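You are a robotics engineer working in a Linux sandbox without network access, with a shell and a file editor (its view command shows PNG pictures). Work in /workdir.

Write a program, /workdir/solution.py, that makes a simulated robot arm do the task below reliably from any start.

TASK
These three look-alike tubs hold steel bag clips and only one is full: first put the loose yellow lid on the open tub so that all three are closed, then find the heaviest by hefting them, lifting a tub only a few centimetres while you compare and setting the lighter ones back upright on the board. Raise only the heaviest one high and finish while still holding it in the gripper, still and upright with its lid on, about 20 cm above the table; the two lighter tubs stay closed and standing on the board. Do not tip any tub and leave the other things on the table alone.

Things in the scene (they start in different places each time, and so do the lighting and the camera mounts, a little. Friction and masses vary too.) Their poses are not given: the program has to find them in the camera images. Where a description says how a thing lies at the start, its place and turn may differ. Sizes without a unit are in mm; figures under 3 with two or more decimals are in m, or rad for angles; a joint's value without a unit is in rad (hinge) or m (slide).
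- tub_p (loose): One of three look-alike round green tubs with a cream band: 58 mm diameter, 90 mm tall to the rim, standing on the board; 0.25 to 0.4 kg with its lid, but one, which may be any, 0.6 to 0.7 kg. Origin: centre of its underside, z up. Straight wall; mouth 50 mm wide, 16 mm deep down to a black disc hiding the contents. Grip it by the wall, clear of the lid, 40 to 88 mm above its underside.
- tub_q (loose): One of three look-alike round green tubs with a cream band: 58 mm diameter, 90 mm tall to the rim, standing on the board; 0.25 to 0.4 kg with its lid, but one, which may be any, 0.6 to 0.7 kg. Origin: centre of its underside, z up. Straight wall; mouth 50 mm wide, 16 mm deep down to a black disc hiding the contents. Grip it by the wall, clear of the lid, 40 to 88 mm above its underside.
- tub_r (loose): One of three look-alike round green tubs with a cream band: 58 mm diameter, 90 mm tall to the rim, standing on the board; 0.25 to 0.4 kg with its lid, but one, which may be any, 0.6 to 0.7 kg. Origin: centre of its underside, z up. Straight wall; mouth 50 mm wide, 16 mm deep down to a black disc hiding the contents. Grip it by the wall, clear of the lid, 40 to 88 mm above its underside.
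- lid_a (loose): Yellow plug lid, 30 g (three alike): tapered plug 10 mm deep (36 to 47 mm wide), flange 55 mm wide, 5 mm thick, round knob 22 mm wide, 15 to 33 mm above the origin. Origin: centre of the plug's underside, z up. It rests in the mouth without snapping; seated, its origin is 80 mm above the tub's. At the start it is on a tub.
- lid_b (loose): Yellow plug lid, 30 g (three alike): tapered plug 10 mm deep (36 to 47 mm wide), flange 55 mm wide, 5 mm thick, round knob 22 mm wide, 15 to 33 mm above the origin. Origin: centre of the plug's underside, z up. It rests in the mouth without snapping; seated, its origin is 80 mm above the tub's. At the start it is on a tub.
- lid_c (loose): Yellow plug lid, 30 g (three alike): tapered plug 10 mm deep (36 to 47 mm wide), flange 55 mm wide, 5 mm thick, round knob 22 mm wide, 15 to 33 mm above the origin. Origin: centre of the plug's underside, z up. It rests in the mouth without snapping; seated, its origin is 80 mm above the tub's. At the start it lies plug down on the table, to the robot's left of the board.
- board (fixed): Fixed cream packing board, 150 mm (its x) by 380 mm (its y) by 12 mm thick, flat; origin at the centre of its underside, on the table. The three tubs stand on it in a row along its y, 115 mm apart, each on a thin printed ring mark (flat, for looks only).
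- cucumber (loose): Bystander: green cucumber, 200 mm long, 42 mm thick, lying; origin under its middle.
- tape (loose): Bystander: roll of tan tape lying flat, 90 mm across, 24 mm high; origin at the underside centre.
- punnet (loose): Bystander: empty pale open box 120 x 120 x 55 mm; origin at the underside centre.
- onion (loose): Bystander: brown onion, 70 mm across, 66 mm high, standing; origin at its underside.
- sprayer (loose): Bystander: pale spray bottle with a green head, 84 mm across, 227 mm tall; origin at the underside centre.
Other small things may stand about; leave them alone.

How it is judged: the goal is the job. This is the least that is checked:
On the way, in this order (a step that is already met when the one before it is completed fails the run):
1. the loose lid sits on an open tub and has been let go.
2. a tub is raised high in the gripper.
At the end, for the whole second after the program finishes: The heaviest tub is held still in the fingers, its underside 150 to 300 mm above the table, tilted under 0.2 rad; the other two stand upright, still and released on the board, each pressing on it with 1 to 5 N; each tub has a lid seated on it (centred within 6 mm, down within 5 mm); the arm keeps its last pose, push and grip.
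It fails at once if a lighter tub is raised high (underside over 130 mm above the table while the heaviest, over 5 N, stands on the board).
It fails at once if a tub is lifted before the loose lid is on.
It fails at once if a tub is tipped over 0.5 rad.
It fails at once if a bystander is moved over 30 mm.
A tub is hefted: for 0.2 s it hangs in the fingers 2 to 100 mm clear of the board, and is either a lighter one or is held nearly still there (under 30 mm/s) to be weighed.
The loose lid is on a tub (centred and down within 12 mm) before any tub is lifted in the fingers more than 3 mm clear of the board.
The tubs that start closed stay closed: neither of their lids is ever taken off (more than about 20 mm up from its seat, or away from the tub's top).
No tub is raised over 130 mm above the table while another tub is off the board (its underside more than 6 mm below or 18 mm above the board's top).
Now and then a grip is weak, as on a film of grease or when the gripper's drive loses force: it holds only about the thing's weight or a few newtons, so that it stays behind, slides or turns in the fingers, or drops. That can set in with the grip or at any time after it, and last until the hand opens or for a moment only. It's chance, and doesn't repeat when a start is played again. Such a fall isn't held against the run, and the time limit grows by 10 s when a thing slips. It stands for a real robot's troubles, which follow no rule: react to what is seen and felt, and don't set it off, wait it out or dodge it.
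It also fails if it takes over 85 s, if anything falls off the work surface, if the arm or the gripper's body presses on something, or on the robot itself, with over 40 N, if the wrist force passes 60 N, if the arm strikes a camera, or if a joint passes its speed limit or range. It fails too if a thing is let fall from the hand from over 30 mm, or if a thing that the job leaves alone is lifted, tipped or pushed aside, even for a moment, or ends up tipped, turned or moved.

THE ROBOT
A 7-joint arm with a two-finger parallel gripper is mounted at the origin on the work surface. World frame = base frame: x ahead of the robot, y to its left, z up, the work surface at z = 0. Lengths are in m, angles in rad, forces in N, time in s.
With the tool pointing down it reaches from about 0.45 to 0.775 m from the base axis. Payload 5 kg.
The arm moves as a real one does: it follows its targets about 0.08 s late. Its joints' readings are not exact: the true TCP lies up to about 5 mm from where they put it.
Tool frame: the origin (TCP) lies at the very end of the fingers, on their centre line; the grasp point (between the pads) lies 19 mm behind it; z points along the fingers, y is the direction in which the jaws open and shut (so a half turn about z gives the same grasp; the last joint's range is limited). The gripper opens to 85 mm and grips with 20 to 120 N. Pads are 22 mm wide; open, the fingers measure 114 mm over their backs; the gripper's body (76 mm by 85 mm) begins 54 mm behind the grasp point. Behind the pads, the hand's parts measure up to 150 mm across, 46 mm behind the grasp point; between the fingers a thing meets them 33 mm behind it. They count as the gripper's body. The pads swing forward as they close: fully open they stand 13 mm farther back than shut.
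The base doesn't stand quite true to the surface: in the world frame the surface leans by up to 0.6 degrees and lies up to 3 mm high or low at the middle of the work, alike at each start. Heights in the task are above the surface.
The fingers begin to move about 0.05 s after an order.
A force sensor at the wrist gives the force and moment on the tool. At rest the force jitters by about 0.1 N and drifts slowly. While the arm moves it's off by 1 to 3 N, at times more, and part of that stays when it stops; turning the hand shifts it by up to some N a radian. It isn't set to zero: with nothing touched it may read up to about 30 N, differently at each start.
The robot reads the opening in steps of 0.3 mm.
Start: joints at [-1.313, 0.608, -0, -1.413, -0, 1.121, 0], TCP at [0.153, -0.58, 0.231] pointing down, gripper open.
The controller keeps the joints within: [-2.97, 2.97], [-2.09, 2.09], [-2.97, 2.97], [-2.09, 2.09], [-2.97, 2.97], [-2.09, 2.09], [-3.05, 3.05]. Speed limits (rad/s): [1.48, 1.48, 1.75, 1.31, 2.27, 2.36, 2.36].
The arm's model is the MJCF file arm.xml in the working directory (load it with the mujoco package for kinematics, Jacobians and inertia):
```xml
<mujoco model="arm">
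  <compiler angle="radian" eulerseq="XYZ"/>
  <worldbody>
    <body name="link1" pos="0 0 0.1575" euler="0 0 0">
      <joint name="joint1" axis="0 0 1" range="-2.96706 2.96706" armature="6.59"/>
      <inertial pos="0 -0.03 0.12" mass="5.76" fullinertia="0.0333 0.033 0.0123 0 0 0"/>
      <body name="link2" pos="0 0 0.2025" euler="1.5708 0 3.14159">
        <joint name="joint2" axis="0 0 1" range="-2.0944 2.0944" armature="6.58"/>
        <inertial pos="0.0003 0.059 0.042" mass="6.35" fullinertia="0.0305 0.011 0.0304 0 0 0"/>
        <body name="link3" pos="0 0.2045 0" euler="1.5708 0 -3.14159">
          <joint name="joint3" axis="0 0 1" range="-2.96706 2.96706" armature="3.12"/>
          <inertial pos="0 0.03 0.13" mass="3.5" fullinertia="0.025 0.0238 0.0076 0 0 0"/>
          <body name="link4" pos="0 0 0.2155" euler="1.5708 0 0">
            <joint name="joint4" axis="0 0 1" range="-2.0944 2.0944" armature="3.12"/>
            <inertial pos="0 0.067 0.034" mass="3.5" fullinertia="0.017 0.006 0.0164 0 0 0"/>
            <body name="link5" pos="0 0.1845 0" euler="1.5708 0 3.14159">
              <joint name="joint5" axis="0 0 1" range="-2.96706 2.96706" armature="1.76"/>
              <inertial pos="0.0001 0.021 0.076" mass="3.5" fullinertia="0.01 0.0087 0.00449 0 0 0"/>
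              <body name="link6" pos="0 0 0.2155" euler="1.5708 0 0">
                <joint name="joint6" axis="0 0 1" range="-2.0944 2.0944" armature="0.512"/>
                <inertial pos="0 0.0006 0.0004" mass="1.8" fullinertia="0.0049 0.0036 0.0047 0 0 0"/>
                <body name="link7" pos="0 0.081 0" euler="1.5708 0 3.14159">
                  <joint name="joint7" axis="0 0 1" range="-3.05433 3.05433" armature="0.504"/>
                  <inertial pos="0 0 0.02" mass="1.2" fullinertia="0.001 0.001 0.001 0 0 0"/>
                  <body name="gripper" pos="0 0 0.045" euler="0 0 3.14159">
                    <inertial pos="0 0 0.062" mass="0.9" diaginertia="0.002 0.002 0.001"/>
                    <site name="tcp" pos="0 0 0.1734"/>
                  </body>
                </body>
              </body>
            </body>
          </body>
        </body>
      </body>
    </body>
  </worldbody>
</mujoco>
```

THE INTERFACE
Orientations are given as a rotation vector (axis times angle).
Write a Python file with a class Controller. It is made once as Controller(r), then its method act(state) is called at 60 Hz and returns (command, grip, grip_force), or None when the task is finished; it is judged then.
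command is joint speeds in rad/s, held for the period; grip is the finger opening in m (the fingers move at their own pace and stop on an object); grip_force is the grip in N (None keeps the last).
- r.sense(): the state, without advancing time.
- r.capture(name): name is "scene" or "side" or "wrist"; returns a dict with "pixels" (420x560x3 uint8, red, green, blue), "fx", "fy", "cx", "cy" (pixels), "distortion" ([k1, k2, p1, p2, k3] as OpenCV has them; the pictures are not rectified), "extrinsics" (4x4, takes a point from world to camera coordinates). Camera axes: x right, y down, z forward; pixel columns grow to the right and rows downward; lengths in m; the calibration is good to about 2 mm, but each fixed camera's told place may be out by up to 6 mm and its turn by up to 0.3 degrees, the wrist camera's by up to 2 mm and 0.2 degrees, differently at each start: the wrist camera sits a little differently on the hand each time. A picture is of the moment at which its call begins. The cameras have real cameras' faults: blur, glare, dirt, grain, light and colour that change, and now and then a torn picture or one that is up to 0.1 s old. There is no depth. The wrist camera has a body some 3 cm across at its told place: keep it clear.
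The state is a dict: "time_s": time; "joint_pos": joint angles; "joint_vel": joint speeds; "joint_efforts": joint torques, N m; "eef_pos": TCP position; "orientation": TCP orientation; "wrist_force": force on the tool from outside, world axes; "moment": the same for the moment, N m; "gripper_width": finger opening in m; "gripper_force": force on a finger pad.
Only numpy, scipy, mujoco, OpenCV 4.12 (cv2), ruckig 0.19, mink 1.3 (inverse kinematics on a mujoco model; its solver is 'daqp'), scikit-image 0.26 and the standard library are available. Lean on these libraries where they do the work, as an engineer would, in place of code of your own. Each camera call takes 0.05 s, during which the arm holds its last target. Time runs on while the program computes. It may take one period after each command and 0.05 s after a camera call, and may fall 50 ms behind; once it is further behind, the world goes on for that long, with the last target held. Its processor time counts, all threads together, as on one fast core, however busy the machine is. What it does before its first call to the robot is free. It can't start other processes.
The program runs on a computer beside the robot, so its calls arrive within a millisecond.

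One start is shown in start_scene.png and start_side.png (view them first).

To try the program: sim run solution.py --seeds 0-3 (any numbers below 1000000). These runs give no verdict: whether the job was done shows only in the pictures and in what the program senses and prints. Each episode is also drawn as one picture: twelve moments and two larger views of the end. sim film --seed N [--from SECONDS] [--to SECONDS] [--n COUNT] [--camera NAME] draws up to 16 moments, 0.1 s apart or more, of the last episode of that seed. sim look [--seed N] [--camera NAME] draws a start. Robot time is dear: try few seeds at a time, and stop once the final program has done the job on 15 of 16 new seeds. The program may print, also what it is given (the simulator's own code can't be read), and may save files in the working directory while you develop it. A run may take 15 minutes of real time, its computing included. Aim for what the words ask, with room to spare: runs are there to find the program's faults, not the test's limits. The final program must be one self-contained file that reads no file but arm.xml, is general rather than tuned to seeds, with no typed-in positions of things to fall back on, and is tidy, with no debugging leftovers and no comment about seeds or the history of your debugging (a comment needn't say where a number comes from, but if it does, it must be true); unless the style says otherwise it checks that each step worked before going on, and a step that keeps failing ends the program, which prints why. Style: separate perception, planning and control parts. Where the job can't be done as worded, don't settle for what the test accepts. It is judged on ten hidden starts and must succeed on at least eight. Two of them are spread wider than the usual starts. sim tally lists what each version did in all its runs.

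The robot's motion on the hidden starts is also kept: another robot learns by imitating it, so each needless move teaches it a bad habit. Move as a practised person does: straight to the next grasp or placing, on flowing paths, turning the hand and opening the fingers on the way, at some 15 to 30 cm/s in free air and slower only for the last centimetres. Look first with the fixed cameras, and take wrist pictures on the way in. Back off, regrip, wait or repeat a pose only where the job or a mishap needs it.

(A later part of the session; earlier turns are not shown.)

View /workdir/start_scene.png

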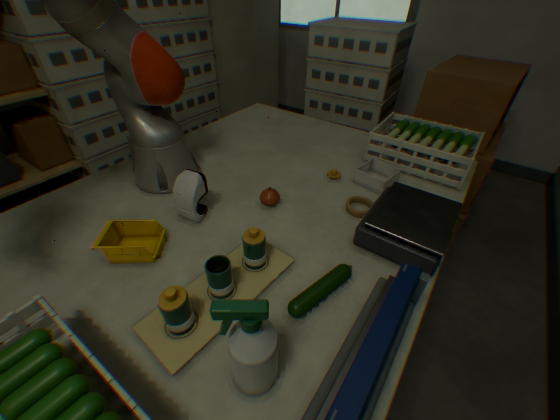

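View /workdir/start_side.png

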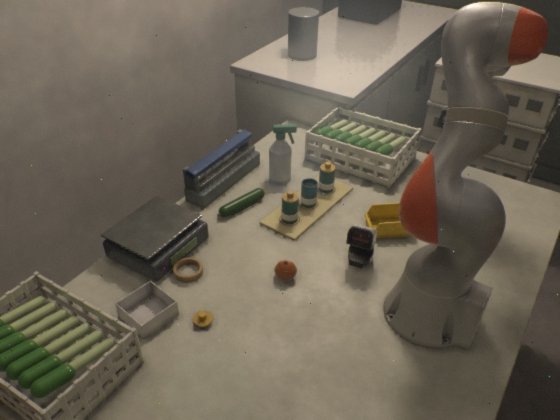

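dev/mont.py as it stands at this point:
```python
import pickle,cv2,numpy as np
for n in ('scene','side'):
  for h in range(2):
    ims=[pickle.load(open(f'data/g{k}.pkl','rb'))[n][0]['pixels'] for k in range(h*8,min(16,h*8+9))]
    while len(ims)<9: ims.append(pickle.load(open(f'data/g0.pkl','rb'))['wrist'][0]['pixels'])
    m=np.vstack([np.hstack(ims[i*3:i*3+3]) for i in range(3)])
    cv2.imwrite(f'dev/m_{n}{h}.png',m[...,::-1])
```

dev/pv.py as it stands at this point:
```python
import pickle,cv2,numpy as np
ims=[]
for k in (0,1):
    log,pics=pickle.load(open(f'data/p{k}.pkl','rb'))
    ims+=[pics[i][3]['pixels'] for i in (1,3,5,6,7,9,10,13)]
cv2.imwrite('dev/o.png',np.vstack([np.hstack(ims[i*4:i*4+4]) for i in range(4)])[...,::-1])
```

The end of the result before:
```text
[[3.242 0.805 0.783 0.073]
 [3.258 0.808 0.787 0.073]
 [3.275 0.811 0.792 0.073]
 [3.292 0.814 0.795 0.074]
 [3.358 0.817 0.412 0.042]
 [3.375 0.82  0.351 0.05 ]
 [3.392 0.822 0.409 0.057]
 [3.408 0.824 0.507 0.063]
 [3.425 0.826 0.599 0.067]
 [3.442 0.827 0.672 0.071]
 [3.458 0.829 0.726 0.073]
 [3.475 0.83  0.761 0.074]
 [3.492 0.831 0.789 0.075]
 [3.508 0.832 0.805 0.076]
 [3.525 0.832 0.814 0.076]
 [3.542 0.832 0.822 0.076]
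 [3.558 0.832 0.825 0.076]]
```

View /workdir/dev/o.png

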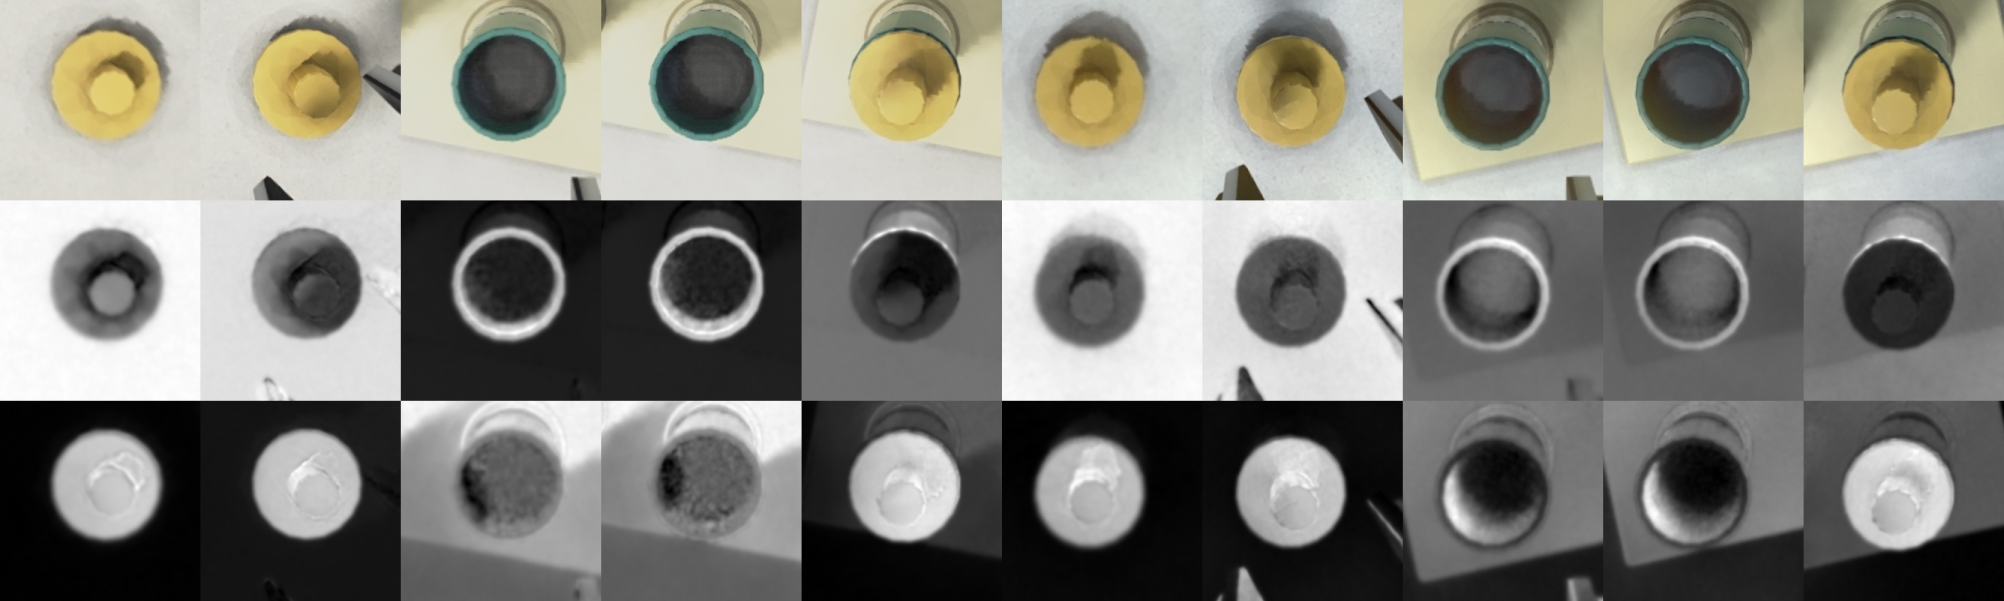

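```bash
cd /workdir; cat > solution.py <<'E'
"""Close the open tub, heft the tubs to find the full one, and hold that one up.

Perception   the fixed cameras give the layout; the wrist camera refines each round top in 3-D.
Planning     the hand's heading and rounded up-across-down paths.
Control      jerk-limited path following (ruckig) through differential IK (mink).
Task         the steps, each with its check and its recovery.

A hand pose is (x, y, z, heading) of the TCP, with the tool pointing down.
"""
from collections import deque
from dataclasses import dataclass

import cv2
import mink
import mujoco
import numpy as np
import ruckig
from scipy.ndimage import gaussian_filter1d
from scipy.optimize import least_squares
from scipy.spatial.transform import Rotation

DT = 1 / 60
UP = np.array([0.0, 0.0, 1.0])

# Sizes of the things. A lid is located by the centre of its flange's upper face.
BOARD_TOP = 0.012
TUB_RADIUS, TUB_HEIGHT, TUB_PITCH = 0.029, 0.090, 0.115
RIM_RADIUS = 0.027                       # midway between mouth and wall
FLANGE_RADIUS, FLANGE_THICKNESS = 0.0275, 0.005
LID_HEIGHT, KNOB_WIDTH = 0.015, 0.022    # plug's underside to flange top
CLOSED_HEIGHT = TUB_HEIGHT + FLANGE_THICKNESS
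SPRAYER_HEIGHT = 0.227
LEAST_WEIGHT, FULL_WEIGHT = 1.8, 5.2     # the light tubs weigh 2.5 to 3.9 N, the full one over 5.9 N

# How they are handled.
KNOB_GRIP_RISE = 0.005                   # TCP above the flange when holding a knob
TUB_GRIP_DROP = 0.032                    # TCP below the flange when holding a tub
KNOB_OPENING, FULL_OPENING = 0.044, 0.085
KNOB_FORCE, TUB_FORCE = 30.0, 60.0
HEFT_LIFT, FINAL_HEIGHT = 0.022, 0.20
SLIP_LIMIT = 0.005
ATTEMPTS = 4


class TaskFailed(Exception):
    """A step cannot be done; the message says why."""


# ------------------------------------------------------------------ perception

class View:
    """A calibrated picture that is sampled at world points."""

    def __init__(self, shot):
        self.rgb = cv2.GaussianBlur(shot["pixels"].astype(np.float32), (0, 0), 0.7)
        self.rotation, self.shift = shot["extrinsics"][:3, :3], shot["extrinsics"][:3, 3]
        self.eye = -self.rotation.T @ self.shift
        self.lens = [shot[key] for key in ("fx", "fy", "cx", "cy")] + list(shot["distortion"])

    def sample(self, image, points):
        """Values of `image` at an (m, n, 3) array of points; zero outside the picture."""
        fx, fy, cx, cy, k1, k2, p1, p2, k3 = self.lens
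        local = points @ self.rotation.T + self.shift
        depth = np.maximum(local[..., 2], 1e-3)
        x, y = np.clip(local[..., 0] / depth, -1.1, 1.1), np.clip(local[..., 1] / depth, -0.8, 0.8)
        r2 = x * x + y * y
        gain = 1 + r2 * (k1 + r2 * (k2 + r2 * k3))
        u = fx * (x * gain + 2 * p1 * x * y + p2 * (r2 + 2 * x * x)) + cx
        v = fy * (y * gain + 2 * p2 * x * y + p1 * (r2 + 2 * y * y)) + cy
        return cv2.remap(image, u.astype(np.float32), v.astype(np.float32), cv2.INTER_LINEAR)


def at_height(xy, z):
    return np.dstack([xy, np.full(xy.shape[:2], z)])


def grid(xs, ys):
    return np.stack(np.meshgrid(xs, ys, indexing="ij"), -1)


def peak(score):
    return np.unravel_index(score.argmax(), score.shape)


def ring(radius, z, degrees):
    """Probe offsets (towards the camera, sideways, height) on a level circle."""
    return [(radius * np.cos(a), radius * np.sin(a), z) for a in np.radians(degrees)]


CELL = 0.004
WORKSPACE = grid(np.arange(0.2, 0.85, CELL), np.arange(-0.6, 0.66, CELL))


class ColourView(View):
    """A view with 0..1 maps of tub green and lid yellow, white-balanced on the table."""

    def __init__(self, shot):
        super().__init__(shot)
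        table = self.sample(self.rgb, at_height(WORKSPACE[::4, ::4], 0.0)).reshape(-1, 3)
        table = table[table.min(1) > 3]
        table = table[table[:, 1] >= np.percentile(table[:, 1], 30)]
        cast = np.median(table / table[:, 1:2], axis=0)
        log = np.log(self.rgb / cast + 0.06 * np.median(table[:, 1])).astype(np.float32)
        red, warm = log[..., 0] - log[..., 1], log[..., 1] - log[..., 2]

        def ramp(value, zero, one):
            return np.clip((value - zero) / (one - zero), 0, 1)

        self.green = ramp(red, -0.04, -0.24) * ramp(warm, 0.5, 0.3) * ramp(warm, -0.35, -0.2)
        self.yellow = ramp(warm, 0.15, 0.6) * ramp(red, -0.02, 0.06) * ramp(warm - red, 0.03, 0.23)

    def probe(self, image, places, offsets):
        """Mean of `image` over a pattern of offsets around each of the (m, n, 2) places."""
        towards = self.eye[:2] - places
        towards /= np.linalg.norm(towards, axis=-1, keepdims=True) + 1e-9
        across = towards[..., ::-1] * [-1, 1]
        return np.mean([self.sample(image, at_height(places + a * towards + b * across, z))
                        for a, b, z in offsets], axis=0)


def find_tubs(views):
    """The row's three (x, y), right to left, and the index of the open tub; None if unclear."""
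    wall = [p for z in (0.042, 0.06, 0.08) for p in ring(TUB_RADIUS, BOARD_TOP + z, (-50, 0, 50))]
    not_wall = (ring(TUB_RADIUS, BOARD_TOP + 0.022, (-40, 0, 40))
                + ring(TUB_RADIUS + 0.01, BOARD_TOP + 0.06, (-90, 90)))
    single = np.mean([v.probe(v.green, WORKSPACE, wall) - v.probe(v.green, WORKSPACE, not_wall)
                      for v in views], axis=0)
    best, row = 0.0, None
    for turn in np.arange(-np.pi / 2, np.pi / 2, 0.02):
        step = TUB_PITCH * np.array([-np.sin(turn), np.cos(turn)])
        score = single + sum(cv2.warpAffine(single, np.c_[np.eye(2), k * step[::-1] / CELL],
                                            single.shape[::-1]) for k in (-1, 1))
        if score.max() / 3 > best:
            best, row = score.max() / 3, WORKSPACE[peak(score)] + np.outer([-1, 0, 1], step)
    if best < 0.25:
        return None
    top = ring(0.014, BOARD_TOP + CLOSED_HEIGHT, range(0, 360, 45))
    lidded = np.mean([v.probe(v.yellow, row[None], top)[0] for v in views], axis=0)
    least, second, _ = np.sort(lidded)
    return (row, int(lidded.argmin())) if second - least > 0.12 else None


def find_lids(views, row, region):
    """Likely places of the loose lid within a mask of the workspace, best first."""
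    along = (row[2] - row[0]) / (2 * TUB_PITCH)
    offset = WORKSPACE - row[1]
    on_board = (np.abs(offset @ along) < 0.19) & (np.abs(offset @ [along[1], -along[0]]) < 0.075)
    face = ring(0.018, LID_HEIGHT, range(0, 360, 45)) + [(0, 0, LID_HEIGHT), (0, 0, 0.03)]
    around = ring(0.042, LID_HEIGHT, range(0, 360, 45))
    scores = []
    for v in views:
        score = np.clip(v.probe(v.yellow, WORKSPACE, face) - v.probe(v.yellow, WORKSPACE, around), 0, 1)
        for tub in row:                  # a view says nothing about places behind a tub's top
            behind = v.eye[:2] + (tub - v.eye[:2]) * (v.eye[2] - LID_HEIGHT) / (
                v.eye[2] - BOARD_TOP - CLOSED_HEIGHT)
            score[np.linalg.norm(WORKSPACE - behind, axis=-1) < 0.04] = 0.1
        scores.append(score)
    second, first = np.sort(scores, axis=0)[-2:]
    score = np.sqrt(first * (second + 0.05)) * region
    score[np.linalg.norm(WORKSPACE[:, :, None] - row, axis=-1).min(-1) < 0.05] = 0
    places = []
    while score.max() > 0.18 and len(places) < 3:
        cell = peak(score)
        places.append(np.r_[WORKSPACE[cell], LID_HEIGHT + BOARD_TOP * on_board[cell]])
        score[np.linalg.norm(WORKSPACE - WORKSPACE[cell], axis=-1) < 0.06] = 0
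    return places


def find_sprayer_head(views):
    """The (x, y) cells that are green in every view at the height of the sprayer's head."""
    level = at_height(WORKSPACE, SPRAYER_HEIGHT - 0.012)
    green = np.min([v.sample(v.green, level) for v in views], axis=0)
    return WORKSPACE[cv2.blur(green, (3, 3)) > 0.5]


def fit_top(view, guess, is_rim=False, reach=0.03, heights=(0.0,)):
    """Centre (x, y, z) of a lid's flange, or of an open rim, near `guess`; None if not seen.

    A ring filter finds it roughly at one of the trial `heights`; a circle of the known radius is
    then fitted to the rays through its outline. About half of the outline may be hidden.
    """
    radius = RIM_RADIUS if is_rim else FLANGE_RADIUS
    floor = 0.15 * float(np.percentile(view.rgb[::8, ::8, 1], 75)) + 1

    def tint(points):
        red, green, blue = np.moveaxis(view.sample(view.rgb, points), -1, 0)
        if is_rim:
            teal = (green - red) / (green + red + floor)
            return np.maximum(teal, np.percentile(teal, 40))
        return (red - blue) / (red + blue + floor)

    span = np.arange(-35, 36) * 0.001
    out = np.linalg.norm(grid(span, span), axis=-1) - radius
    if is_rim:
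        inside, outside = np.abs(out) < 0.002, np.abs(np.abs(out) - 0.005) < 0.002
    else:
        inside, outside = np.abs(out + 0.003) < 0.003, np.abs(out - 0.003) < 0.003
    kernel = (inside / inside.sum() - outside / outside.sum()).astype(np.float32)
    span = np.arange(-reach - 0.035, reach + 0.0355, 0.001)
    plane = grid(span, span) + guess[:2]
    responses = np.array([cv2.matchTemplate(tint(at_height(plane, guess[2] + h)), kernel, cv2.TM_CCORR)
                          for h in heights])
    level, i, j = peak(responses)
    centre = np.r_[plane[i + 35, j + 35], guess[2] + heights[level]]

    angles = np.linspace(0, 2 * np.pi, 64, endpoint=False)
    spokes = np.c_[np.cos(angles), np.sin(angles)]
    for width in (0.006, 0.003):
        radii = radius + np.arange(-width - 0.004, width + 0.004, 0.0002)
        profile = tint(at_height(centre[:2] + spokes[:, None] * radii[:, None], centre[2]))
        if is_rim:
            strength = -gaussian_filter1d(profile, 8, axis=1, order=2) * 200
        else:
            strength = -gaussian_filter1d(profile, 3, axis=1, order=1) * 12
        strength[:, np.abs(radii - radius) > width] = 0
        seen = strength.max(1) > max(0.025, 0.2 * np.percentile(strength.max(1), 80))
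        if seen.sum() < 20:
            return None
        outline = centre[:2] + spokes[seen] * radii[strength.argmax(1)[seen], None]
        slopes = (outline - view.eye[:2]) / (centre[2] - view.eye[2])
        # On the side that faces the camera a flange's outline is its lower edge.
        drop = (0.0 if is_rim else FLANGE_THICKNESS) * (np.sum(slopes * spokes[seen], axis=1) > 0)

        def misfit(c):
            hits = view.eye[:2] + slopes * (c[2] - drop - view.eye[2])[:, None]
            return np.linalg.norm(hits - c[:2], axis=1) - radius

        centre = least_squares(misfit, centre, loss="cauchy", f_scale=0.0004, x_scale=0.001,
                               max_nfev=20, gtol=None, xtol=1e-5).x
    fits = np.sum(np.abs(misfit(centre)) < 0.0007) >= 22
    near = abs(centre[2] - guess[2] - heights[level]) < 0.03
    return centre if fits and near else None


class Target:
    """The place of a top: a first guess, replaced by the median of the latest sightings."""

    def __init__(self, guess, is_rim=False):
        self.guess, self.is_rim, self.sightings = np.array(guess), is_rim, []

    @property
    def place(self):
        if len(self.sightings) < 3:
            return self.sightings[-1] if self.sightings else self.guess
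        return np.median(self.sightings[-3:], axis=0)

    def update(self, view):
        centre = fit_top(view, self.guess, self.is_rim)
        if centre is not None:
            self.sightings.append(centre)
        return self.place


# -------------------------------------------------------------------- planning

INNER_REACH = 0.47
# Discs (x, y, radius) covering the hand from above: body, knuckles and camera.
HAND_OUTLINE = np.array([[0, 0, 0.055], [0, 0.055, 0.025], [0, -0.055, 0.025], [0.073, -0.012, 0.025]])


def choose_heading(row, obstacles):
    """The heading nearest to straight ahead that keeps the hand clear of tall things at every tub."""
    def cost(heading):
        discs = Rotation.from_euler("z", heading).apply(HAND_OUTLINE)
        centres = row[:, None] + discs[:, :2]
        gaps = np.linalg.norm(centres[:, :, None] - obstacles, axis=-1) - discs[:, 2:]
        return 0.01 * abs(heading) + np.maximum(0.06 - gaps.min(axis=(0, 2)), 0).sum()

    return min(np.arange(-1.0, 1.55, 0.1), key=cost) if len(obstacles) else 0.0


class Path:
    """A polyline with rounded corners; the heading turns smoothly over the first part of it."""

    def __init__(self, start, waypoints, heading=None, rounding=()):
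        corners = np.array([start[:3], *waypoints])
        lengths = np.linalg.norm(np.diff(corners, axis=0), axis=1) + 1e-9
        u = np.linspace(0, 1, 40)[:, None]
        points = [corners[:1]]
        for i, wanted in enumerate(rounding, 1):
            before = corners[i] + (corners[i - 1] - corners[i]) * min(
                wanted / lengths[i - 1], 1.0 if i == 1 else 0.5)
            after = corners[i] + (corners[i + 1] - corners[i]) * min(
                wanted / lengths[i], 1.0 if i == len(rounding) else 0.5)
            points.append((1 - u) ** 2 * before + 2 * u * (1 - u) * corners[i] + u ** 2 * after)
        self.points = np.vstack(points + [corners[-1:]])
        self.marks = np.r_[0, np.cumsum(np.linalg.norm(np.diff(self.points, axis=0), axis=1) + 1e-9)]
        self.length, self.end = self.marks[-1], corners[-1]
        self.headings = start[3], start[3] if heading is None else heading

    def pose(self, distance):
        u = np.clip(distance / (0.8 * self.length), 0, 1)
        heading = np.interp(u * u * (3 - 2 * u), (0, 1), self.headings)
        return np.r_[[np.interp(distance, self.marks, axis) for axis in self.points.T], heading]


def plan_sweep(start, goal, heading):
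    """Round the base, higher than the sprayer, and down onto the goal."""
    first, last = np.arctan2(start[1], start[0]), np.arctan2(goal[1], goal[0])
    radius = INNER_REACH / np.cos((last - first) / 8)
    waypoints = [(radius * np.cos(bearing), radius * np.sin(bearing), SPRAYER_HEIGHT + rise)
                 for bearing, rise in zip(np.linspace(first, last, 5)[1:-1], (0.04, 0.03, 0.0))]
    return Path(start, [*waypoints, (*goal[:2], 0.19), goal], heading, (0.2, 0.2, 0.2, 0.11))


def plan_hop(start, goal, heading, level, rounding):
    """Up to `level`, across and down; `rounding` holds the sizes of the two corners."""
    if np.linalg.norm(goal[:2] - start[:2]) < 0.03 and start[2] > level - rounding[1]:
        return Path(start, [(*goal[:2], start[2] - 0.01), goal], heading, rounding[1:])
    if start[2] > level - 0.01:
        return Path(start, [(*goal[:2], level), goal], heading, rounding[1:])
    return Path(start, [(*start[:2], level), (*goal[:2], level), goal], heading, rounding)


# --------------------------------------------------------------------- control

JOINT_SPEEDS = np.array([1.48, 1.48, 1.75, 1.31, 2.27, 2.36, 2.36])
FREE_SPEED, APPROACH_SPEED, FINAL_SPEED, TOUCH_SPEED = 0.28, 0.15, 0.06, 0.02


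class Arm:
    """Turns hand poses into joint speeds. Its motions are generators that yield once per period."""

    def __init__(self, robot):
        self.robot = robot
        model = mujoco.MjModel.from_xml_path("arm.xml")
        self.joints = mink.Configuration(model)
        self.reach = mink.FrameTask("tcp", "site", position_cost=1.0, orientation_cost=0.5)
        self.elbow = mink.PostureTask(model, cost=[1e-4, 1e-4, 0.05, 1e-4, 1e-4, 1e-4, 1e-4])
        self.limits = [
            mink.ConfigurationLimit(model, min_distance_from_limits=0.03),
            mink.VelocityLimit(model, {f"joint{i}": 0.8 * v for i, v in enumerate(JOINT_SPEEDS, 1)})]
        self.state = self.pose = None
        self.lifts = deque(maxlen=30)
        self.opening, self.force = FULL_OPENING, KNOB_FORCE

    def observe(self, state):
        if self.state is None:
            self.joints.update(state["joint_pos"])
            self.elbow.set_target(state["joint_pos"])
            x_axis = Rotation.from_rotvec(state["orientation"]).apply([1, 0, 0])
            self.pose = np.r_[state["eef_pos"], np.arctan2(x_axis[1], x_axis[0])]
        self.state = state
        self.lifts.append(state["wrist_force"][2])

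    def command(self):
        turn = mink.SO3.from_rpy_radians(np.pi, 0.0, self.pose[3])
        self.reach.set_target(mink.SE3.from_rotation_and_translation(turn, self.pose[:3]))
        speeds = mink.solve_ik(self.joints, [self.reach, self.elbow], DT, "daqp", damping=1e-5,
                               limits=self.limits)
        self.joints.integrate_inplace(speeds, DT)
        return speeds, self.opening, self.force

    @property
    def position(self):
        return self.state["eef_pos"]

    @property
    def width(self):
        return self.state["gripper_width"]

    def upward_force(self, samples=2):
        """The median of the latest readings of the vertical wrist force, not zeroed."""
        return float(np.median(list(self.lifts)[-samples:]))

    def look(self):
        return View(self.robot.capture("wrist"))

    def wait(self, seconds, until=None):
        for _ in range(round(seconds / DT)):
            if until and until():
                return
            yield

    def close(self, force):
        """Close the fingers until they stop, and return their opening."""
        self.opening, self.force = 0.0, force
        widths = deque(maxlen=6)

        def stopped():
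            widths.append(self.width)
            return len(widths) == widths.maxlen and np.ptp(widths) < 0.0004

        yield from self.wait(0.15)
        yield from self.wait(1.5, stopped)
        return self.width

    def open(self, opening, enough):
        self.opening = opening
        yield from self.wait(1.0, lambda: self.width > enough)

    def follow(self, path, speed, slow=(), looks=(), aim=None, touch=None, abort=None):
        """Follow a path; returns "arrived", "touched" or "aborted".

        slow    (distance left, speed) pairs for the last stretches
        looks   distances left at which aim(wrist view) gives a better end point
        touch   (distance left, force): from there on, stop when pushed up by that force
        abort   a test that brakes the arm when it turns true
        """
        # The first axis is the distance along the path, the other three shift the path.
        generator = ruckig.Ruckig(4, DT / 2)
        now, step = ruckig.InputParameter(4), ruckig.OutputParameter(4)
        now.synchronization = ruckig.Synchronization.No
        now.current_position = [0.0] * 4
        now.max_acceleration, now.max_jerk = [0.8, 0.5, 0.5, 0.5], [7.0] * 4
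        stretches = [(path.length - left, v) for left, v in slow] + [(path.length, 0.0)]
        looks = [left for left in looks if left < path.length]
        shift, baseline, outcome = np.zeros(3), None, "arrived"

        def advance(half_periods):
            nonlocal speed
            for _ in range(half_periods):
                while len(stretches) > 1 and now.current_position[0] >= stretches[0][0] - 0.002:
                    speed = stretches.pop(0)[1]
                if outcome == "arrived":
                    mark, exit_speed = stretches[0]
                    now.target_position = [mark, *shift]
                    now.target_velocity = [min(exit_speed, np.sqrt(0.5 * mark)), 0.0, 0.0, 0.0]
                    now.max_velocity = [speed, 0.06, 0.06, 0.06]
                result = generator.update(now, step)
                step.pass_to_input(now)
            self.pose = path.pose(now.current_position[0]) + np.r_[now.current_position[1:], 0.0]
            return result == ruckig.Result.Finished

        while not advance(2):
            left = path.length - now.current_position[0]
            if outcome == "arrived" and abort and abort():
                outcome, looks = "aborted", []
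                now.control_interface = ruckig.ControlInterface.Velocity
                now.target_velocity = [0.0] * 4
                now.max_acceleration, now.max_jerk = [2.0] * 4, [25.0] * 4
            if touch and left < touch[0]:
                if baseline is None:
                    baseline = self.upward_force(30)
                if self.upward_force() - baseline > touch[1]:
                    self.pose = np.r_[self.position, self.pose[3]]
                    yield
                    return "touched"
            if looks and left < looks[0]:
                # The target stands still for three periods during a picture: make up half of
                # that beforehand and half afterwards, so that the arm keeps its pace.
                looks.pop(0)
                advance(3)
                yield
                shift = aim(self.look()) - path.end
                advance(3)
            else:
                yield
        yield
        return outcome

    def move_up(self, distance, speed=APPROACH_SPEED, **options):
        path = Path(self.pose, [self.pose[:3] + distance * UP])
        return (yield from self.follow(path, speed, **options))


# ------------------------------------------------------------------------ task

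@dataclass
class Tub:
    top: np.ndarray                      # centre of its lid's flange, when closed and standing
    weight: float | None = None


class Task:
    def __init__(self, robot, arm):
        self.robot, self.arm = robot, arm
        self.tubs, self.heading = [], 0.0

    def run(self):
        open_tub, lid_places = self.survey()
        yield from self.close_tub(open_tub, lid_places)
        yield from self.raise_heaviest(open_tub)

    def report(self, message):
        print(f"{self.arm.state['time_s']:5.1f} s  {message}")

    def colour_views(self, *names):
        return [ColourView(self.robot.capture(name)) for name in names]

    def survey(self):
        for _ in range(ATTEMPTS):
            views = self.colour_views("scene", "side")
            found = find_tubs(views)
            if found is None:
                continue
            row, open_index = found
            lid_places = find_lids(views, row, WORKSPACE[..., 1] > row[2, 1] + 0.05)
            if lid_places:
                self.tubs = [Tub(np.r_[xy, BOARD_TOP + CLOSED_HEIGHT]) for xy in row]
                self.heading = choose_heading(row, find_sprayer_head(views))
                return self.tubs[open_index], lid_places
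        raise TaskFailed("the fixed cameras do not show three tubs, one open, and a loose lid")

    # The lid

    def close_tub(self, tub, lid_places):
        for attempt in range(ATTEMPTS + 1):
            if not lid_places:
                lid_places = yield from self.search_lid(tub)
            trouble = yield from self.pick_lid(lid_places, first=attempt == 0)
            if not trouble:
                trouble = yield from self.place_lid(tub, lid_places)
            if not trouble:
                self.report("the lid is on")
                return
            self.report(trouble)
        raise TaskFailed(f"the lid could not be put on: {trouble}")

    def search_lid(self, tub):
        """Look for a lid that was lost, with all cameras."""
        arm = self.arm
        arm.opening = KNOB_OPENING
        if arm.pose[2] < 0.14:
            yield from arm.move_up(0.15 - arm.pose[2])
        yield from arm.wait(0.4)
        row = np.array([t.top[:2] for t in self.tubs])
        radius = np.linalg.norm(WORKSPACE, axis=-1)
        views = self.colour_views("scene", "side", "wrist")
        places = find_lids(views, row, (radius > 0.40) & (radius < 0.79))
        on_tub = fit_top(views[-1], tub.top)
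        if on_tub is not None:
            places.insert(0, on_tub)
        if not places:
            raise TaskFailed("the loose lid is nowhere to be seen within reach")
        return places

    def pick_lid(self, places, first):
        """Take the lid from the first of `places`; returns what went wrong, if anything."""
        arm, lid = self.arm, Target(places.pop(0))
        goal = lid.place + KNOB_GRIP_RISE * UP
        if first:
            path = plan_sweep(arm.pose, goal, self.heading)
        else:
            path = plan_hop(arm.pose, goal, self.heading, 0.16, (0.03, 0.04))
        arm.opening = KNOB_OPENING
        looks = [0.135, 0.09, 0.05]
        outcome = yield from arm.follow(
            path, FREE_SPEED, slow=[(0.13, APPROACH_SPEED), (0.014, FINAL_SPEED)], looks=looks,
            aim=lambda view: lid.update(view) + KNOB_GRIP_RISE * UP, touch=(0.025, 6.0),
            abort=lambda: not lid.sightings and arm.pose[2] < goal[2] + 0.035 < path.points[:, 2].max())
        if outcome == "aborted":
            return "the wrist camera shows no lid there"
        places.clear()
        if outcome == "touched":
            yield from arm.move_up(0.004)
        width = yield from arm.close(KNOB_FORCE)
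        if abs(width - KNOB_WIDTH) > 0.004:
            yield from arm.open(max(KNOB_OPENING, width + 0.015), width + 0.01)
            return "the fingers did not close on the knob"
        return None

    def place_lid(self, tub, places):
        """Carry the lid to the tub and seat it; returns what went wrong, if anything."""
        arm = self.arm
        rim = Target(tub.top - FLANGE_THICKNESS * UP, is_rim=True)
        holds = [-KNOB_GRIP_RISE * UP]   # the flange as seen from the TCP
        press = 0.002

        def aim(view):
            hand = view.eye - eye_offset
            flange = fit_top(view, hand + holds[0], reach=0.012)
            if flange is not None:
                holds.append(flange - hand)
            return rim.update(view) + (FLANGE_THICKNESS - press) * UP - np.median(holds[-3:], axis=0)

        def dropped():
            return arm.width < KNOB_WIDTH - 0.008

        view = arm.look()
        eye_offset = view.eye - arm.position
        flange = fit_top(view, arm.position + holds[0], reach=0.012)
        if flange is not None:
            holds = [flange - arm.position]
        path = plan_hop(arm.pose, tub.top - holds[0], self.heading, 0.185, (0.09, 0.05))
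        yield from arm.follow(
            path, FREE_SPEED, slow=[(0.12, APPROACH_SPEED), (0.02, FINAL_SPEED), (0.006, TOUCH_SPEED)],
            looks=[0.125, 0.085, 0.05], aim=aim, touch=(0.022, 3.0),
            abort=lambda: dropped() or (arm.pose[2] < path.end[2] + 0.03 and not rim.sightings
                                        and np.linalg.norm(arm.pose[:2] - path.end[:2]) < 0.005
                                        and arm.state["time_s"] < 0))
        if dropped():
            return "the lid slipped from the fingers"
        if rim.sightings:
            correction = rim.place + FLANGE_THICKNESS * UP - tub.top
            for other in self.tubs:
                other.top = other.top + correction
        yield from arm.open(FULL_OPENING, 0.05)
        seated = fit_top(arm.look(), tub.top, reach=0.02)
        if seated is None:
            return "the lid is not to be seen on the tub"
        error = seated - tub.top
        if np.linalg.norm(error[:2]) > 0.0045 or error[2] > 0.005:
            places.append(seated)
            return "the lid is not seated"
        tub.top = seated
        return None

    # The tubs

    def raise_heaviest(self, tub):
        """Heft the tubs, nearest first, until the full one is in the hand; then raise it."""
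        mishaps = 0
        while mishaps <= ATTEMPTS:
            trouble = yield from self.grip_tub(tub)
            if not trouble:
                trouble = yield from self.heft(tub)
            if not trouble and self.is_heaviest(tub):
                trouble = yield from self.raise_tub(tub)
                if not trouble:
                    self.report("holding the heaviest tub")
                    return
            if trouble:
                self.report(trouble)
                mishaps += 1
            yield from self.set_down(tub, careful=bool(trouble))
            if not trouble:
                tub = self.next_tub(tub)
        raise TaskFailed(f"the tub could not be held: {trouble}")

    def is_heaviest(self, tub):
        """Only one tub is full, so a full tub's weight settles it; else all are compared."""
        weights = [t.weight for t in self.tubs]
        return tub.weight > FULL_WEIGHT or (None not in weights and tub.weight == max(weights))

    def next_tub(self, last):
        waiting = [t for t in reversed(self.tubs) if t.weight is None]
        if waiting:
            return min(waiting, key=lambda t: round(np.linalg.norm(t.top - last.top) / TUB_PITCH))
        return max(self.tubs, key=lambda t: t.weight)

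    def grip_tub(self, tub):
        arm, lid = self.arm, Target(tub.top)
        goal = tub.top - TUB_GRIP_DROP * UP
        arm.opening = FULL_OPENING
        if np.linalg.norm(goal[:2] - arm.pose[:2]) < 0.01:
            path, looks = Path(arm.pose, [goal]), ()
        else:
            path, looks = plan_hop(arm.pose, goal, self.heading, 0.152, (0.04, 0.04)), (0.10, 0.06)
        outcome = yield from arm.follow(
            path, 0.2, slow=[(0.09, APPROACH_SPEED)], looks=looks, touch=(0.04, 8.0),
            aim=lambda view: lid.update(view) * [1, 1, 0] + goal * UP)
        if outcome == "touched":
            return "the fingers met the tub on the way down"
        tub.top = np.r_[lid.place[:2], tub.top[2]]
        yield from arm.wait(0.1)
        arm.opening, arm.force = 0.0, TUB_FORCE
        yield from arm.wait(0.12)
        self.zero, self.grip_height = arm.upward_force(7), arm.pose[2]
        width = yield from arm.close(TUB_FORCE)
        if abs(width - 2 * TUB_RADIUS) > 0.005:
            return "the fingers did not close on the tub's wall"
        self.hold = TUB_GRIP_DROP * UP
        seen = self.lid_in_hand()
        if seen is not None:
            self.hold = seen
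        return None

    def lid_in_hand(self):
        """The flange of the held tub's lid as seen from the TCP; None if it is not there."""
        for _ in range(2):
            flange = fit_top(self.arm.look(), self.arm.position + self.hold, reach=0.015,
                             heights=(0.0, -0.01, -0.022))
            if flange is not None:
                return flange - self.arm.position
        return None

    def load(self, samples):
        return self.zero - self.arm.upward_force(samples)

    def has_slipped(self):
        seen = self.lid_in_hand()
        return seen is None or np.linalg.norm(seen - self.hold) > SLIP_LIMIT

    def heft(self, tub):
        yield from self.arm.move_up(HEFT_LIFT)
        yield from self.arm.wait(0.4)
        weight = self.load(15)
        if weight < LEAST_WEIGHT or self.has_slipped():
            return "the tub slipped while it was hefted"
        tub.weight = weight
        self.report(f"tub {[t is tub for t in self.tubs].index(True) + 1} weighs {weight:.2f} N")
        return None

    def raise_tub(self, tub):
        arm = self.arm
        rise = self.grip_height + FINAL_HEIGHT - BOARD_TOP - arm.pose[2]
        outcome = yield from arm.move_up(rise, 0.2, abort=lambda: self.load(5) < 0.3 * tub.weight)
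        if outcome == "arrived":
            yield from arm.wait(0.25)
            if abs(self.load(8) - tub.weight) < 1.5 and not self.has_slipped():
                return None
        return "the tub slipped while it was raised"

    def set_down(self, tub, careful):
        """Stand the tub on the board and let go; after a mishap, feel for the board and look again."""
        arm = self.arm
        drop = arm.pose[2] - self.grip_height
        if drop > 0.001:
            slow = [(0.03, FINAL_SPEED / 2)] if careful else [(0.003, TOUCH_SPEED)]
            yield from arm.move_up(-drop, 0.2, slow=slow, touch=(0.035, 9.0))
        yield from arm.open(FULL_OPENING, 0.072)
        if careful:
            top = fit_top(arm.look(), tub.top)
            if top is None:
                yield from arm.move_up(0.16 - arm.pose[2])
                yield from arm.wait(0.15)
                top = fit_top(arm.look(), tub.top, reach=0.06)
            if top is None or abs(top[2] - tub.top[2]) > 0.008:
                raise TaskFailed("the tub no longer stands closed on the board")
            tub.top = np.r_[top[:2], tub.top[2]]


class Controller:
    def __init__(self, robot):
        self.arm = Arm(robot)
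        self.task = Task(robot, self.arm)
        self.steps = self.task.run()

    def act(self, state):
        self.arm.observe(state)
        try:
            next(self.steps)
        except StopIteration:
            return None
        except TaskFailed as reason:
            print(f"Stopped: {reason}.")
            return None
        return self.arm.command()
E
cat > dev/t1.py <<'E'
import sys; sys.path.insert(0,'.')
import pickle,time,numpy as np, solution as S
np.set_printoptions(precision=4,suppress=True,linewidth=200)
for k in range(16):
    d=pickle.load(open(f'data/g{k}.pkl','rb')); t=time.process_time()
    vs=[S.ColourView(d[n][1]) for n in('scene','side')]
    row,o=S.find_tubs(vs); l=S.find_lids(vs,row,S.WORKSPACE[...,1]>row[2,1]+.05); h=S.find_sprayer_head(vs)
    print(k,row[1],o,l,len(h),h.min(0),h.max(0),'%.1f'%S.choose_heading(row,h),'t%.2f'%(time.process_time()-t))
for k in (0,1):
    log,pics=pickle.load(open(f'data/p{k}.pkl','rb'))
    for tag,P,st,sh in pics:
        t=time.process_time(); v=S.View(sh); o=[1,2][k]
        if tag=='lid': r=[S.fit_top(v,np.r_[P,.015])]
        else: r=[S.fit_top(v,np.r_[p,.102 if i==o else .107],i==o) for i,p in enumerate(P)]
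        print(tag,st['eef_pos'],*r,'%.3f'%(time.process_time()-t))
    print(v.eye-st['eef_pos'])
E
python dev/t1.py
```

```text
0 [ 0.548 -0.14 ] 1 [array([0.4  , 0.404, 0.015])] 130 [ 0.492 -0.444] [ 0.58 -0.38] 0.3 t0.39
1 [0.488 0.016] 2 [array([0.592, 0.32 , 0.015])] 134 [ 0.544 -0.444] [ 0.62 -0.38] -0.0 t0.25
2 [ 0.476 -0.16 ] 0 [array([0.468, 0.312, 0.015])] 122 [ 0.568 -0.48 ] [ 0.652 -0.416] -0.0 t0.25
3 [ 0.584 -0.068] 0 [array([0.54 , 0.312, 0.015])] 134 [ 0.528 -0.456] [ 0.604 -0.388] -0.0 t0.24
4 [ 0.596 -0.2  ] 2 [array([0.564, 0.34 , 0.015]), array([0.336, 0.104, 0.015])] 140 [ 0.672 -0.464] [ 0.76  -0.384] 0.3 t0.25
5 [ 0.452 -0.052] 2 [array([0.588, 0.34 , 0.015]), array([0.32 , 0.172, 0.015]), array([0.604, 0.224, 0.015])] 121 [ 0.544 -0.48 ] [ 0.632 -0.428] -0.0 t0.25
6 [ 0.464 -0.072] 1 [array([0.508, 0.224, 0.015])] 163 [ 0.54  -0.476] [ 0.624 -0.424] -0.0 t0.26
7 [ 0.468 -0.124] 2 [array([0.624, 0.324, 0.015])] 223 [ 0.548 -0.488] [ 0.628 -0.42 ] -0.0 t0.25
8 [ 0.572 -0.104] 1 [array([0.448, 0.204, 0.015])] 123 [ 0.504 -0.472] [ 0.592 -0.424] -0.0 t0.25
9 [ 0.588 -0.156] 0 [array([0.544, 0.264, 0.015])] 94 [ 0.504 -0.44 ] [ 0.592 -0.416] -0.0 t0.25
10 [ 0.568 -0.232] 2 [array([0.376, 0.348, 0.015])] 167 [ 0.644 -0.416] [ 0.756 -0.32 ] -0.2 t0.25
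11 [ 0.568 -0.016] 1 [array([0.508, 0.272, 0.015])] 131 [ 0.584 -0.46 ] [ 0.656 -0.404] -0.0 t0.25
12 [ 0.508 -0.148] 0 [array([0.536, 0.328, 0.015])] 173 [ 0.544 -0.456] [ 0.616 -0.392] -0.0 t0.25
13 [ 0.448 -0.092] 2 [array([0.644, 0.256, 0.015])] 184 [ 0.552 -0.472] [ 0.648 -0.424] -0.0 t0.26
14 [ 0.52  -0.116] 2 [array([0.492, 0.184, 0.015])] 164 [ 0.52  -0.472] [ 0.6   -0.412] -0.0 t0.25
15 [ 0.524 -0.168] 0 [array([0.476, 0.356, 0.015])] 139 [ 0.552 -0.484] [ 0.64  -0.452] -0.0 t0.27
pass [ 0.521  -0.1809  0.3   ] [ 0.5348 -0.2549  0.106 ] None [ 0.5785 -0.0264  0.1019] 0.035
pass [ 0.5569 -0.0028  0.3   ] [ 0.535  -0.2602  0.0984] None [ 0.5814 -0.0291  0.1035] 0.039
lid [0.4001 0.4061 0.2418] [0.408  0.4028 0.015 ] 0.010
lid [0.4001 0.4061 0.2005] [0.4081 0.4028 0.0152] 0.012
lid [0.4001 0.4061 0.1559] [0.4079 0.4024 0.0134] 0.011
lid [0.4   0.406 0.098] [0.4076 0.402  0.0122] 0.012
lid [0.4   0.406 0.06 ] [0.4074 0.4017 0.0117] 0.011
open [0.56   0.0929 0.2   ] None None [ 0.5806 -0.0325  0.1005] 0.029
open [ 0.5602 -0.0842  0.2   ] [ 0.5324 -0.2613  0.0994] [ 0.5524 -0.1482  0.0829] [ 0.5791 -0.0314  0.1041] 0.036
open [ 0.5484 -0.1405  0.2   ] [ 0.5327 -0.2592  0.1032] [ 0.5538 -0.1442  0.0897] [ 0.5786 -0.0301  0.1061] 0.032
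open [ 0.5479 -0.142   0.1507] [ 0.5321 -0.26    0.1036] [ 0.5545 -0.1445  0.0955] [ 0.5782 -0.0298  0.1066] 0.030
tub [ 0.5604 -0.0994  0.15  ] [ 0.5316 -0.2625  0.1021] [ 0.5538 -0.1463  0.0929] [ 0.5786 -0.0304  0.1058] 0.036
tub [ 0.5714 -0.0432  0.15  ] None [ 0.5544 -0.1485  0.0931] [ 0.5793 -0.0313  0.1058] 0.025
tub [ 0.5731 -0.0303  0.15  ] None [ 0.5544 -0.1489  0.0927] [ 0.5791 -0.0313  0.1048] 0.028
[ 0.0727 -0.0134  0.1426]
pass [ 0.5329 -0.2521  0.3   ] [ 0.513  -0.0911  0.1083] [0.491  0.0101 0.1219] None 0.036
pass [ 0.6056 -0.1023  0.3   ] [ 0.5103 -0.0917  0.0987] None None 0.033
lid [0.5921 0.3221 0.2419] [0.5968 0.3284 0.0143] 0.010
lid [0.5921 0.3221 0.2005] [0.5966 0.3284 0.014 ] 0.009
lid [0.5921 0.3221 0.1559] [0.5964 0.3282 0.0135] 0.009
lid [0.592 0.322 0.098] [0.596  0.3279 0.0133] 0.010
lid [0.592 0.322 0.06 ] [0.5953 0.3275 0.0124] 0.011
open [0.5226 0.1988 0.2   ] None [0.4903 0.0166 0.0975] [0.4643 0.1336 0.0922] 0.026
open [0.48   0.1466 0.2   ] None [0.4916 0.0211 0.1012] [0.4661 0.1361 0.095 ] 0.026
open [0.4652 0.131  0.2   ] None [0.4922 0.0223 0.1028] [0.4671 0.1366 0.0976] 0.030
open [0.4646 0.1306 0.1507] None [0.4919 0.0218 0.1031] [0.4673 0.1364 0.0987] 0.022
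tub [0.4948 0.0483 0.15  ] [ 0.5147 -0.0926  0.1023] [0.49   0.0227 0.1026] [0.4649 0.1382 0.0967] 0.021
tub [ 0.5113 -0.0666  0.15  ] [ 0.5133 -0.0907  0.1039] [0.4892 0.0228 0.1067] None 0.018
tub [ 0.5113 -0.0936  0.15  ] [ 0.5132 -0.0905  0.1049] [0.4877 0.0253 0.1035] None 0.018
[ 0.0728 -0.011   0.1426]
```

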